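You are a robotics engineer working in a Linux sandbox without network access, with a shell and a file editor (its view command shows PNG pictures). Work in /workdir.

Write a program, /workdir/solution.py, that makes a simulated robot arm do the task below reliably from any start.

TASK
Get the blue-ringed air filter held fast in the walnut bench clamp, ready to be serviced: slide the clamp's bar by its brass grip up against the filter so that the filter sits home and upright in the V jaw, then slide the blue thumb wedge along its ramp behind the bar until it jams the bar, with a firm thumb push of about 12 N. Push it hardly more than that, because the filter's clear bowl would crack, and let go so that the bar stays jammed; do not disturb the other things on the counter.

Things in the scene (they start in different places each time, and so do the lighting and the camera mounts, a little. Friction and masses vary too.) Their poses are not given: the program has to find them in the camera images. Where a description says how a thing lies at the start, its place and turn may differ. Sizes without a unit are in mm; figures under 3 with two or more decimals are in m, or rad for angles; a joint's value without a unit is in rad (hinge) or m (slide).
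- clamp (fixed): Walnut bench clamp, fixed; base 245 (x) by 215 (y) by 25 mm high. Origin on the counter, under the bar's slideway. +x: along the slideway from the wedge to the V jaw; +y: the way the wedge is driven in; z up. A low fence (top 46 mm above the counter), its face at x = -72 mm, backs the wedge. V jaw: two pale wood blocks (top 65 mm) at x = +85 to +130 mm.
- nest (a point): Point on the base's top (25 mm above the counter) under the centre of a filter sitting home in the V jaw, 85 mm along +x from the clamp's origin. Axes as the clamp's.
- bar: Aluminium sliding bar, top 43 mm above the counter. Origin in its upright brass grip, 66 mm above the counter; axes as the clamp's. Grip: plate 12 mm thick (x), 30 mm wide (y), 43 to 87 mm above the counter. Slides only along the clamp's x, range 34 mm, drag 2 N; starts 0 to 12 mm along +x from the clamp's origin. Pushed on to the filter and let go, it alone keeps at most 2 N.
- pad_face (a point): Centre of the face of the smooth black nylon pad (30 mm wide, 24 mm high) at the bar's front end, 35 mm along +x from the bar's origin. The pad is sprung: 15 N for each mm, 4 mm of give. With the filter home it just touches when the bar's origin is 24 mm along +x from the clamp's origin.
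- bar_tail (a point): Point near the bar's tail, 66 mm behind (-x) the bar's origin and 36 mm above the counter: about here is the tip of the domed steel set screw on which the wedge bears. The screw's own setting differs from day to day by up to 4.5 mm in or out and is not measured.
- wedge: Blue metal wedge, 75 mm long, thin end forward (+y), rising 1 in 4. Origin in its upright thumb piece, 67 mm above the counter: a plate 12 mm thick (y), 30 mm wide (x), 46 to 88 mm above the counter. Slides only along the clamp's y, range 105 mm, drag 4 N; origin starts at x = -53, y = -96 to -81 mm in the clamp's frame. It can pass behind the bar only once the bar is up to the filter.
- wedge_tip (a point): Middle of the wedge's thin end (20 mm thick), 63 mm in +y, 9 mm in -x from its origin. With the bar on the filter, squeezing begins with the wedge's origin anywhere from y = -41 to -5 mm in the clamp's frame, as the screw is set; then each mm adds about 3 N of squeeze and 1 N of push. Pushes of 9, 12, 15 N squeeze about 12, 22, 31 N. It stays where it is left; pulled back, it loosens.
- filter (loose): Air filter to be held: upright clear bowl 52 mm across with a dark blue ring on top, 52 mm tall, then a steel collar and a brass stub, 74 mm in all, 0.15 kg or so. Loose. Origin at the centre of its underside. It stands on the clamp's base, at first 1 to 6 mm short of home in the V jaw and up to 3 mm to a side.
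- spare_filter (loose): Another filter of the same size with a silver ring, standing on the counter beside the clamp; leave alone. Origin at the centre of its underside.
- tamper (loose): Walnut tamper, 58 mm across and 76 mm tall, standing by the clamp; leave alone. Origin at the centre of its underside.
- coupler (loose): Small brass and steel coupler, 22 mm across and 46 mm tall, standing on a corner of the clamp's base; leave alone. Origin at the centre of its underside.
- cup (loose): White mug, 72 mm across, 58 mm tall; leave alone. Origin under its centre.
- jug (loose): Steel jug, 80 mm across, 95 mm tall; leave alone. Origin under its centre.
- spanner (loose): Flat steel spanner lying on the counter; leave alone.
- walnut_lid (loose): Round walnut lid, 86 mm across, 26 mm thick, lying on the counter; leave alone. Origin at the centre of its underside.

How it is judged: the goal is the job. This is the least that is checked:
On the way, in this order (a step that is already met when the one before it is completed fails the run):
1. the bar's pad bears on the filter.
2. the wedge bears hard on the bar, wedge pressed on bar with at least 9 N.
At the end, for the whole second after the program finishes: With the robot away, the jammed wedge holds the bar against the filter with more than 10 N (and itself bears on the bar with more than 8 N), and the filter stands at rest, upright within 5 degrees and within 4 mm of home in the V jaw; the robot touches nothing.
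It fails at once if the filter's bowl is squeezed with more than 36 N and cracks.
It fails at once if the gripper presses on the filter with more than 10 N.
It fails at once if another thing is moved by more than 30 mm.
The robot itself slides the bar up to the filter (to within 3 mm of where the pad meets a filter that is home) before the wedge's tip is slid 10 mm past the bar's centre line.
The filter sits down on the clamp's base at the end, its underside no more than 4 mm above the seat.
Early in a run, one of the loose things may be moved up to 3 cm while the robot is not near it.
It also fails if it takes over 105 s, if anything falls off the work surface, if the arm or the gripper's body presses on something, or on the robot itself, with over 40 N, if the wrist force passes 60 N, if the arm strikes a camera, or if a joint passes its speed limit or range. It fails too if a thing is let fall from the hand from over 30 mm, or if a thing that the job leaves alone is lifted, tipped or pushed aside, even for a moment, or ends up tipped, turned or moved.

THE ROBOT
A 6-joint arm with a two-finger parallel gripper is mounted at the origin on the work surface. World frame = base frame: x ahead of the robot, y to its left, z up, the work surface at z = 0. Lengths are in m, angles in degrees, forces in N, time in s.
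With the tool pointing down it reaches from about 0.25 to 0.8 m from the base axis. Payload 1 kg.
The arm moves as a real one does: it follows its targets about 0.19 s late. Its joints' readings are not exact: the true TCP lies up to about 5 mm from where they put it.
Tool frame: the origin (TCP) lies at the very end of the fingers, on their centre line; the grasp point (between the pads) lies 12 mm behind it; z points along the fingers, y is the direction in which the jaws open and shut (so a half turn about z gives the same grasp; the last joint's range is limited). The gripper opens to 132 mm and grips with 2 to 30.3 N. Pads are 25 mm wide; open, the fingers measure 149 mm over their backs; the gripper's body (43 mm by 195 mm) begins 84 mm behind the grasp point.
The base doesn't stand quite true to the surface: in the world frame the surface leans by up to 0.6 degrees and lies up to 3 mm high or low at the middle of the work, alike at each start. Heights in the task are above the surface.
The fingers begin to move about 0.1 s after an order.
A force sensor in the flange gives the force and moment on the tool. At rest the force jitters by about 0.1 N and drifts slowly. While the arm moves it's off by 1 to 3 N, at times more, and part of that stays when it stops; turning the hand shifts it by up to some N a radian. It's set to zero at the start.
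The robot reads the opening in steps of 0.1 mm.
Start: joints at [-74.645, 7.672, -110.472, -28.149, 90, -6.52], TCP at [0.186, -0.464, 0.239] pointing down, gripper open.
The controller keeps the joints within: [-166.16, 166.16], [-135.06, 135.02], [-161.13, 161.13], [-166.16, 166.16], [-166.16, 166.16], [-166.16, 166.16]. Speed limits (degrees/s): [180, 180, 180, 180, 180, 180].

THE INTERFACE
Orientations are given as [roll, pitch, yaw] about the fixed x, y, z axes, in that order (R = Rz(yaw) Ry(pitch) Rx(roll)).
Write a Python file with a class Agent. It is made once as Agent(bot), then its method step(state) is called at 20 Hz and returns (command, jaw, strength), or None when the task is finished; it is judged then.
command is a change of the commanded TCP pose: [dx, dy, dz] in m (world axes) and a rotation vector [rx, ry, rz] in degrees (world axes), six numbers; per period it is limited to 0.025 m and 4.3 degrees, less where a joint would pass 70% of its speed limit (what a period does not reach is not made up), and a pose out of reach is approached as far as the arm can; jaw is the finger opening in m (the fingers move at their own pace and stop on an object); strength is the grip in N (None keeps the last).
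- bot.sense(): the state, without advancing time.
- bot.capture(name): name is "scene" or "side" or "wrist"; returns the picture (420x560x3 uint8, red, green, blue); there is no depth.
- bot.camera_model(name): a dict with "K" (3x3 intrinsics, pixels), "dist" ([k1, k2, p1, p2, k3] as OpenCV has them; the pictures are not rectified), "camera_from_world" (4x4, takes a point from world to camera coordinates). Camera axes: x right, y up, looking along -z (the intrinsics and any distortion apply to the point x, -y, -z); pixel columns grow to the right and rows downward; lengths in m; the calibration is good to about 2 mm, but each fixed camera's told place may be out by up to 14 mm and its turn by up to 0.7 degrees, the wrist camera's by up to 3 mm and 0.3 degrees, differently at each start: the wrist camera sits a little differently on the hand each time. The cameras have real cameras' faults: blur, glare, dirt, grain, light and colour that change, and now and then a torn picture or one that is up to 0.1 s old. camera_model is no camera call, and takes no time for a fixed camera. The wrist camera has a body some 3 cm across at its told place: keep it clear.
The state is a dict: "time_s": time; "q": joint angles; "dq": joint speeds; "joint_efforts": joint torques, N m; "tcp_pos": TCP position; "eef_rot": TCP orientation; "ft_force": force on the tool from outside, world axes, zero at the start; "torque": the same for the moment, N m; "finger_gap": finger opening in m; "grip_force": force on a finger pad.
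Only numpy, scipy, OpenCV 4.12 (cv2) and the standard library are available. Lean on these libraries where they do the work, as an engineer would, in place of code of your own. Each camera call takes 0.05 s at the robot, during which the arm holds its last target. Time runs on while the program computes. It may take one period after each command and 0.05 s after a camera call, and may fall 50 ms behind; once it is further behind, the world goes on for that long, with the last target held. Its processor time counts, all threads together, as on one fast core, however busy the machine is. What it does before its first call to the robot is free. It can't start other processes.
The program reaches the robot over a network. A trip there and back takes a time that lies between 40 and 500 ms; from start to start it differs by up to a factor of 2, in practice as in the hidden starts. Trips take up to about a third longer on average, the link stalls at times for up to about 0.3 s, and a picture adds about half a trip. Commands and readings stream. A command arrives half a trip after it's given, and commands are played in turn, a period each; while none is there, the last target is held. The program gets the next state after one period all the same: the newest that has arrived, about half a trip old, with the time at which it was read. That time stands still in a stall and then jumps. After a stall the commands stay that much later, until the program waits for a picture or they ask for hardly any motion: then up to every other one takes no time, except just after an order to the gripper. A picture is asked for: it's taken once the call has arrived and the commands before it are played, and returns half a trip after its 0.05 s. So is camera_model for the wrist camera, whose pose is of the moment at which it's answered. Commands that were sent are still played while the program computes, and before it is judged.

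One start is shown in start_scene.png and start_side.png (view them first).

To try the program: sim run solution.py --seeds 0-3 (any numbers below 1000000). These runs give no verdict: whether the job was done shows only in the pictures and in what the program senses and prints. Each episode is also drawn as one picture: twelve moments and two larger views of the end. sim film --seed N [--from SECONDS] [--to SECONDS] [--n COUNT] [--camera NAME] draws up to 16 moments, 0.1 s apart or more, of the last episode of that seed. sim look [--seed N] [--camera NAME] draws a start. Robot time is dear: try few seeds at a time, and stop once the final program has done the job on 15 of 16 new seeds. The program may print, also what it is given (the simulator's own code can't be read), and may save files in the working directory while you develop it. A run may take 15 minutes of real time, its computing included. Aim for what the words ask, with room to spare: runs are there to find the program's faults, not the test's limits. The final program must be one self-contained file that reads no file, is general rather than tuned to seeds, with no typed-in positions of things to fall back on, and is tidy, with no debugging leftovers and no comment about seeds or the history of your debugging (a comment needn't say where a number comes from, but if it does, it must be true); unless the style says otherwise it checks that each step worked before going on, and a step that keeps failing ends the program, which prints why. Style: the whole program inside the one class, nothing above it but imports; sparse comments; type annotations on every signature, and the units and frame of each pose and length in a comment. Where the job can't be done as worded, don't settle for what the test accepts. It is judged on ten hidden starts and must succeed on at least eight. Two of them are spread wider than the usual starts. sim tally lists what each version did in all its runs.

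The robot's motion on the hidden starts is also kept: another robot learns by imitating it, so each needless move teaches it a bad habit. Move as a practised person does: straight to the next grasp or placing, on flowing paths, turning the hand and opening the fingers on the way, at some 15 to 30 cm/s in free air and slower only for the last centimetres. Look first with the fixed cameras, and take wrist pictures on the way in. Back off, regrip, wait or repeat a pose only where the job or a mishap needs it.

View /workdir/start_scene.png

View /workdir/start_side.png

```bash
cd /workdir; ls -la; sim --help; nproc; python3 -c "import cv2,scipy,numpy,sys;print(cv2.__version__,scipy.__version__,numpy.__version__,sys.version)"
```

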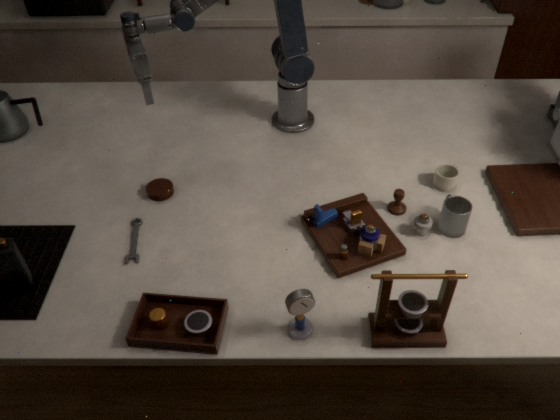

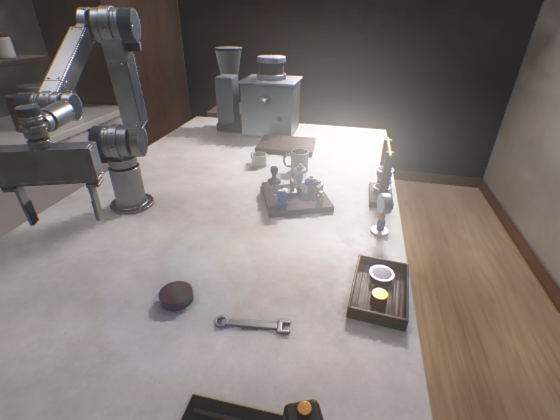

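```text
total 540
drwxr-xr-x  3 agent agent   4096 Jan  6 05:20 .
drwxr-xr-x 23 root  root    4096 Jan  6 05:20 ..
drwxr-xr-x  2 agent agent   4096 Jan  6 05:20 pics
-rw-r--r--  1 agent agent 303247 Jan  1  1970 start_scene.png
-rw-r--r--  1 agent agent 232217 Jan  1  1970 start_side.png
usage: sim [-h] {run,look,film,tally} ...

positional arguments:
  {run,look,film,tally}

options:
  -h, --help            show this help message and exit
4
4.12.0 1.16.1 2.3.5 3.13.15 (main, Aug  5 2026, 12:25:43) [GCC 15.3.0]
```

```bash
cd /workdir; for c in run look film tally; do sim $c --help; done; ls pics; sim look --seed 1 --camera wrist; sim look --seed 1; sim look --seed 2 --camera scene
```

```bash
cd /workdir; python3 -c "
import cv2
a=cv2.imread('start_scene.png');b=cv2.imread('start_side.png')
a=cv2.resize(a[170:290,290:480],None,fx=6,fy=6,interpolation=cv2.INTER_CUBIC);b=cv2.resize(b[130:230,210:400],None,fx=6,fy=6,interpolation=cv2.INTER_CUBIC)
cv2.imwrite('/tmp/z.png',cv2.vconcat([cv2.convertScaleAbs(a,alpha=1.8),b]))"
```

View /tmp/z.png

```text
usage: sim run [-h] [--seeds SEEDS] [--film] program

positional arguments:
  program

options:
  -h, --help     show this help message and exit
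  --seeds SEEDS
  --film
usage: sim look [-h] [--seed SEED] [--camera CAMERA]

options:
  -h, --help       show this help message and exit
  --seed SEED
  --camera CAMERA
usage: sim film [-h] [--seed SEED] [--from START] [--to STOP] [--n N]
                [--camera CAMERA]

options:
  -h, --help       show this help message and exit
  --seed SEED
  --from START
  --to STOP
  --n N
  --camera CAMERA
usage: sim tally [-h] [program]

positional arguments:
  program

options:
  -h, --help  show this help message and exit
picture: /workdir/pics/look_1.png
picture: /workdir/pics/look_2.png
picture: /workdir/pics/look_3.png
```

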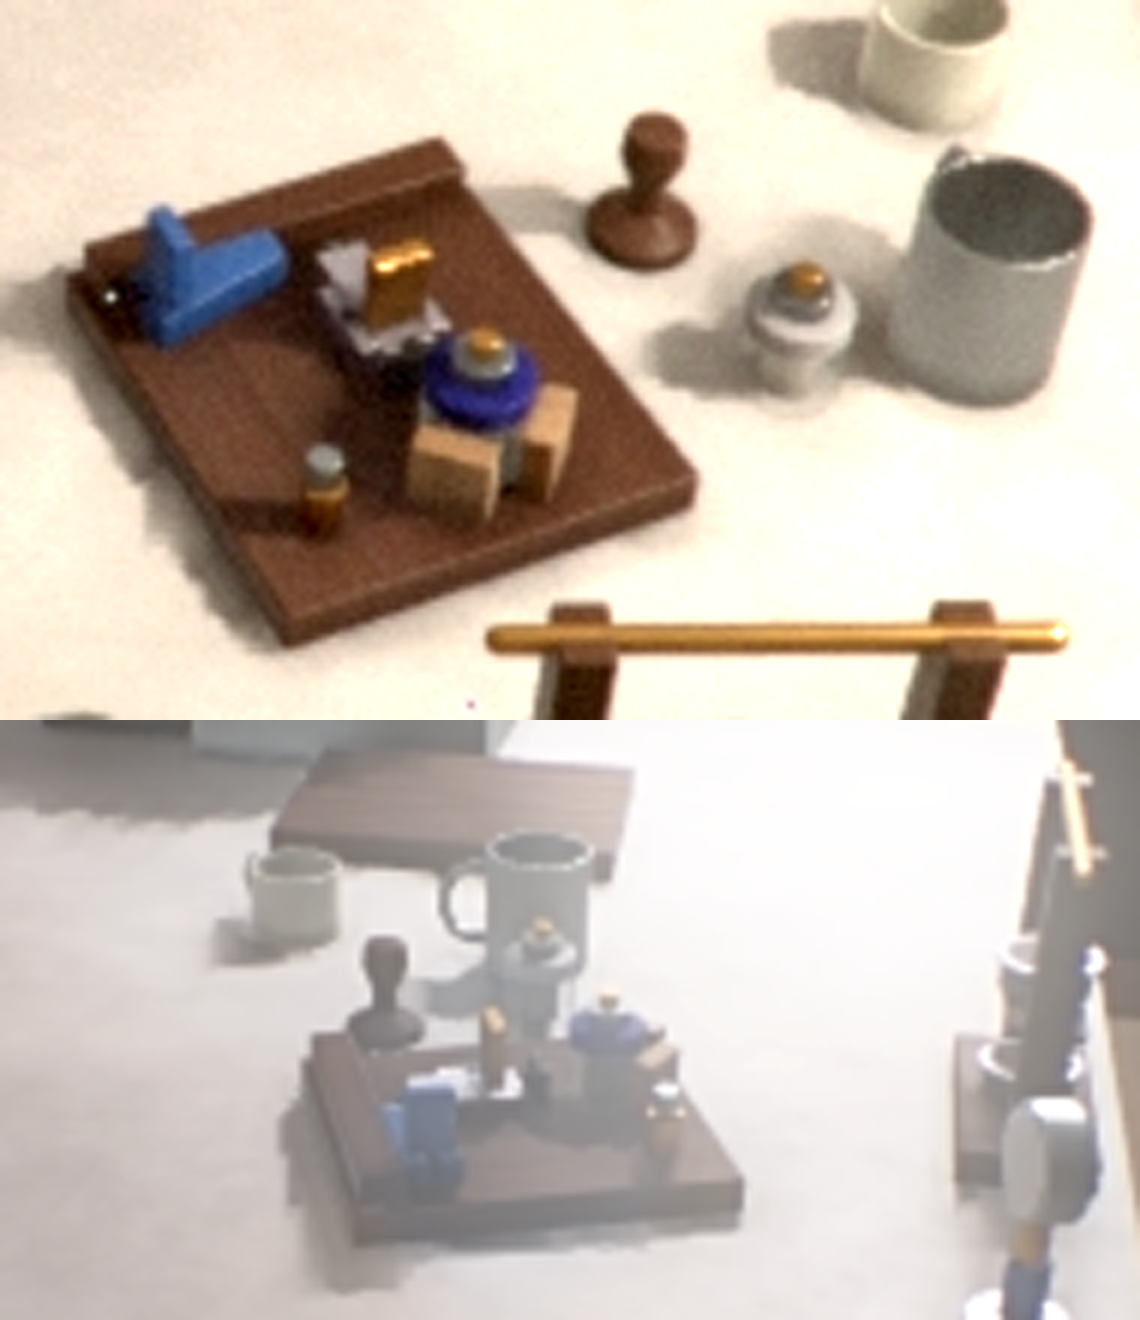

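View /workdir/pics/look_1.png

View /workdir/pics/look_2.png

View /workdir/pics/look_3.png

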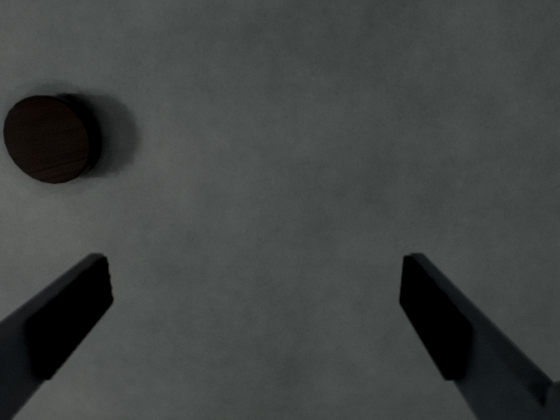

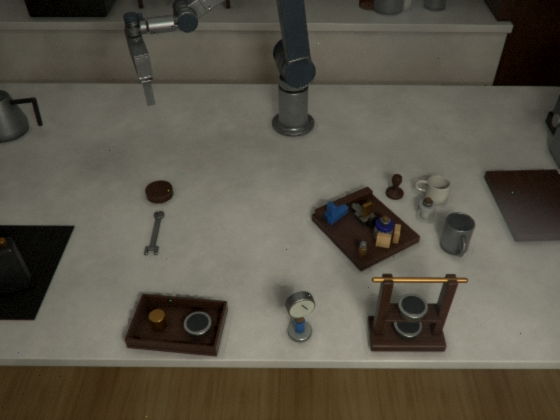

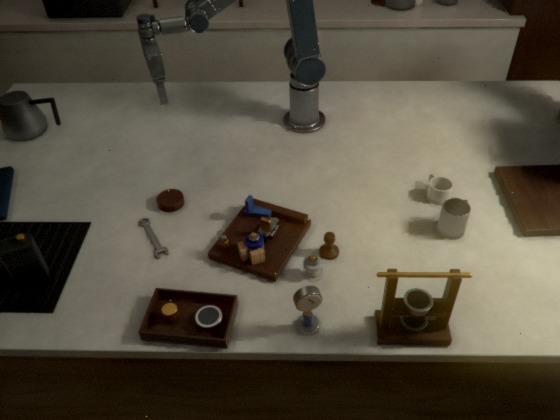

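```bash
cd /workdir; mkdir -p data; cat > probe.py <<'E'
import numpy as np, pickle, time, os
class Agent:
    def __init__(s,bot):
        s.bot=bot
        st=bot.sense(); print(st)
        d={}
        for n in ['scene','side','wrist']:
            d[n]=(bot.capture(n),bot.camera_model(n)); print(n,bot.sense()['time_s'],d[n][1])
        d['st']=st
        pickle.dump(d,open('/workdir/data/p_%d.pkl'%(time.time()*1000),'wb'))
    def step(s,st): 
        return None
E
sim run probe.py --seeds 0-5 2>&1 | head -120; ls data
```

```text
seed 0: ran (2.78 s)
  peaks (forces smoothed over 0.04 s; joint_speed as a share of its limit): {'wrist_N': 0.03, 'joint_speed': 0.0}
  printed:
    {'time_s': 0.0, 'q': array([ -74.64478264,    7.70521835, -110.48495413,  -28.11070514,
             90.00028254,   -6.52060888]), 'dq': array([ 0.02366317, -0.03084033,  0.23215831, -0.08280138, -0.05412564,
           -0.00584854]), 'joint_efforts': array([-8.05458095e-02, -1.23532576e+01,  1.26241712e+01, -1.94765966e+00,
           -5.73749433e-03,  7.37564532e-03]), 'tcp_pos': array([ 0.18622047, -0.46378656,  0.23803711]), 'eef_rot': array([-1.79990695e+02,  7.89211760e-02, -6.81241675e+01]), 'ft_force': array([0., 0., 0.]), 'torque': array([-4.56221050e-05, -6.41917592e-04,  3.88302627e-04]), 'grip_force': 0.0, 'finger_gap': 0.131824}
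    scene 0.2667 {'K': array([[532.7,   0. , 292.8],
           [  0. , 532.7, 218.6],
           [  0. ,   0. ,   1. ]]), 'dist': array([-0.0148,  0.    ,  0.    ,  0.    ,  0.    ]), 'camera_from_world': array([[-0.02654396,  0.9995739 ,  0.0121427 ,  0.01433125],
           [-0.70179244, -0.02728386,  0.7118588 ,  0.34689644],
           [ 0.71188678,  0.01037389,  0.70221763, -2.00504369],
           [ 0.        ,  0.        ,  0.        ,  1.        ]])}
    side 0.675 {'K': array([[343.5075 ,   0.     , 278.00375],
           [  0.     , 343.02625, 209.66625],
           [  0.     ,   0.     ,   1.     ]]), 'dist': array([-0.05533,  0.06123, -0.00026,  0.00124, -0.02078]), 'camera_from_world': array([[ 0.98027579,  0.19725211,  0.01228724, -0.57327906],
           [-0.10514068,  0.46785009,  0.87753161,  0.00866884],
           [ 0.16734638, -0.86151489,  0.47936134, -1.28713477],
           [ 0.        ,  0.        ,  0.        ,  1.        ]])}
    wrist 1.35 {'K': array([[377.60333333,   0.        , 279.5       ],
           [  0.        , 378.95666667, 209.5       ],
           [  0.        ,   0.        ,   1.        ]]), 'dist': array([-0.06536,  0.06   ,  0.     ,  0.     ,  0.     ]), 'camera_from_world': array([[-9.28093861e-01, -3.72346192e-01, -3.14542836e-04,
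            -8.26442050e-03],
           [ 3.57897117e-01, -8.91845044e-01, -2.76626231e-01,
            -4.44630434e-01],
           [ 1.02720200e-01, -2.56847681e-01,  9.60977538e-01,
            -5.37592289e-01],
           [ 0.00000000e+00,  0.00000000e+00,  0.00000000e+00,
             1.00000000e+00]])}
seed 1: ran (2.69 s)
  peaks (forces smoothed over 0.04 s; joint_speed as a share of its limit): {'wrist_N': 0.03, 'joint_speed': 0.0}
  printed:
    {'time_s': 0.0, 'q': array([ -74.6446198 ,    7.70536758, -110.48518122,  -28.11086723,
             90.00032854,   -6.52017816]), 'dq': array([-0.01751098, -0.00181542,  0.24094005, -0.06049891,  0.06044917,
            0.04610378]), 'joint_efforts': array([ -0.07656414, -12.37733468,  12.6332588 ,  -1.9449329 ,
             0.0145522 ,   0.01712964]), 'tcp_pos': array([ 0.18622172, -0.46378512,  0.23803448]), 'eef_rot': array([-1.79990625e+02,  7.91288778e-02, -6.81244354e+01]), 'ft_force': array([0., 0., 0.]), 'torque': array([0.00744019, 0.00495984, 0.00280355]), 'grip_force': 0.0, 'finger_gap': 0.131824}
    scene 0.2667 {'K': array([[532.7,   0. , 292.8],
           [  0. , 532.7, 218.6],
           [  0. ,   0. ,   1. ]]), 'dist': array([-0.0148,  0.    ,  0.    ,  0.    ,  0.    ]), 'camera_from_world': array([[-5.88165511e-03,  9.99911017e-01,  1.19734829e-02,
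            -3.95301450e-04],
           [-6.95866578e-01, -1.26916429e-02,  7.18058931e-01,
             3.66964380e-01],
           [ 7.18146999e-01, -4.10857160e-03,  6.95879305e-01,
            -1.98073508e+00],
           [ 0.00000000e+00,  0.00000000e+00,  0.00000000e+00,
             1.00000000e+00]])}
    side 0.6333 {'K': array([[343.5075 ,   0.     , 278.00375],
           [  0.     , 343.02625, 209.66625],
           [  0.     ,   0.     ,   1.     ]]), 'dist': array([-0.05533,  0.06123, -0.00026,  0.00124, -0.02078]), 'camera_from_world': array([[ 0.98400564,  0.17706857, -0.01948411, -0.57853709],
           [-0.07117097,  0.49104785,  0.86822042, -0.00884212],
           [ 0.16330218, -0.85294708,  0.495796  , -1.28163133],
           [ 0.        ,  0.        ,  0.        ,  1.        ]])}
    wrist 1.275 {'K': array([[377.60333333,   0.        , 279.5       ],
           [  0.        , 378.95666667, 209.5       ],
           [  0.        ,   0.        ,   1.        ]]), 'dist': array([-0.06536,  0.06   ,  0.     ,  0.     ,  0.     ]), 'camera_from_world': array([[-9.28093742e-01, -3.72346488e-01, -3.14556289e-04,
            -8.26430178e-03],
           [ 3.57897406e-01, -8.91844933e-01, -2.76626214e-01,
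            -4.44630340e-01],
           [ 1.02720264e-01, -2.56847637e-01,  9.60977543e-01,
            -5.37592712e-01],
           [ 0.00000000e+00,  0.00000000e+00,  0.00000000e+00,
             1.00000000e+00]])}
seed 2: ran (2.39 s)
  peaks (forces smoothed over 0.04 s; joint_speed as a share of its limit): {'wrist_N': 0.03, 'joint_speed': 0.0}
  printed:
    {'time_s': 0.0, 'q': array([ -74.64440061,    7.70537315, -110.48507649,  -28.11072033,
             90.00015138,   -6.52004752]), 'dq': array([-0.02493598, -0.03898995,  0.3296476 , -0.03653825,  0.03159872,
           -0.04962949]), 'joint_efforts': array([-8.04798490e-02, -1.23935196e+01,  1.26234537e+01, -1.94802570e+00,
           -4.07143797e-03, -1.31949189e-02]), 'tcp_pos': array([ 0.18622289, -0.4637847 ,  0.23803485]), 'eef_rot': array([-1.79990796e+02,  7.91964537e-02, -6.81243468e+01]), 'ft_force': array([0., 0., 0.]), 'torque': array([-0.00011422,  0.0010809 ,  0.0008151 ]), 'grip_force': 0.0, 'finger_gap': 0.131824}
    scene 0.2083 {'K': array([[532.7,   0. , 292.8],
           [  0. , 532.7, 218.6],
           [  0. ,   0. ,   1. ]]), 'dist': array([-0.0148,  0.    ,  0.    ,  0.    ,  0.    ]), 'camera_from_world': array([[-0.02636731,  0.99961217, -0.00896011,  0.02615897],
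           [-0.70175234, -0.01212558,  0.71231778,  0.37376334],
           [ 0.71193287,  0.02506968,  0.7017999 , -2.00178357],
           [ 0.        ,  0.        ,  0.        ,  1.        ]])}
    side 0.5083 {'K': array([[343.5075 ,   0.     , 278.00375],
           [  0.     , 343.02625, 209.66625],
           [  0.     ,   0.     ,   1.     ]]), 'dist': array([-0.05533,  0.06123, -0.00026,  0.00124, -0.02078]), 'camera_from_world': array([[ 0.98125102,  0.19100029,  0.02579396, -0.59187896],
           [-0.12046996,  0.50335478,  0.85564067,  0.02512245],
           [ 0.1504441 , -0.84270567,  0.51692719, -1.27915498],
           [ 0.        ,  0.        ,  0.        ,  1.        ]])}
    wrist 1.0 {'K': array([[377.60333333,   0.        , 279.5       ],
           [  0.        , 378.95666667, 209.5       ],
           [  0.        ,   0.        ,   1.        ]]), 'dist': array([-0.06536,  0.06   ,  0.     ,  0.     ,  0.     ]), 'camera_from_world': array([[-9.28093734e-01, -3.72346507e-01, -3.14526588e-04,
            -8.26259896e-03],
           [ 3.57897416e-01, -8.91844928e-01, -2.76626217e-01,
            -4.44629991e-01],
           [ 1.02720297e-01, -2.56847627e-01,  9.60977542e-01,
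            -5.37592343e-01],
           [ 0.00000000e+00,  0.00000000e+00,  0.00000000e+00,
             1.00000000e+00]])}
seed 3: ran (2.94 s)
  peaks (forces smoothed over 0.04 s; joint_speed as a share of its limit): {'wrist_N': 0.03, 'joint_speed': 0.0}
  printed:
    {'time_s': 0.0, 'q': array([ -74.64455855,    7.70534385, -110.48523913,  -28.11073883,
             90.00054771,   -6.52026397]), 'dq': array([-0.03474151,  0.01743787,  0.29830046, -0.02468596, -0.01624149,
           -0.03564712]), 'joint_efforts': array([-9.58474699e-02, -1.24207119e+01,  1.26193172e+01, -1.92742636e+00,
            4.59296344e-03, -2.60188921e-03]), 'tcp_pos': array([ 0.18622279, -0.46378387,  0.23803388]), 'eef_rot': array([-1.79990389e+02,  7.92655091e-02, -6.81242883e+01]), 'ft_force': array([0., 0., 0.]), 'torque': array([-0.00585725,  0.00091741,  0.00446513]), 'grip_force': 0.0, 'finger_gap': 0.131824}
    scene 0.325 {'K': array([[532.7,   0. , 292.8],
           [  0. , 532.7, 218.6],
           [  0. ,   0. ,   1. ]]), 'dist': array([-0.0148,  0.    ,  0.    ,  0.    ,  0.    ]), 'camera_from_world': array([[-0.02740695,  0.99959815, -0.00723894,  0.03964793],
           [-0.70390856, -0.01415694,  0.71014951,  0.37969718],
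           [ 0.70976165,  0.02455858,  0.70401369, -2.00288078],
           [ 0.        ,  0.        ,  0.        ,  1.        ]])}
    side 0.7667 {'K': array([[343.5075 ,   0.     , 278.00375],
           [  0.     , 343.02625, 209.66625],
           [  0.     ,   0.     ,   1.     ]]), 'dist': array([-0.05533,  0.06123, -0.00026,  0.00124, -0.02078]), 'camera_from_world': array([[ 0.9813728 ,  0.1913646 ,  0.01694158, -0.56871137],
           [-0.10910874,  0.48260688,  0.86901432,  0.01052469],
           [ 0.15812245, -0.85467549,  0.49449681, -1.2543879 ],
           [ 0.        ,  0.        ,  0.        ,  1.        ]])}
    wrist 1.4917 {'K': array([[377.60333333,   0.        , 279.5       ],
           [  0.        , 378.95666667, 209.5       ],
           [  0.        ,   0.        ,   1.        ]]), 'dist': array([-0.06536,  0.06   ,  0.     ,  0.     ,  0.     ]), 'camera_from_world': array([[-9.28093753e-01, -3.72346461e-01, -3.14506817e-04,
            -8.26382204e-03],
           [ 3.57897364e-01, -8.91844939e-01, -2.76626248e-01,
            -4.44630219e-01],
           [ 1.02720313e-01, -2.56847654e-01,  9.60977534e-01,
            -5.37592651e-01],
           [ 0.00000000e+00,  0.00000000e+00,  0.00000000e+00,
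             1.00000000e+00]])}
p_1799212925532.pkl
p_1799212925618.pkl
p_1799212926466.pkl
p_1799212926501.pkl
p_1799212928230.pkl
p_1799212928374.pkl
```

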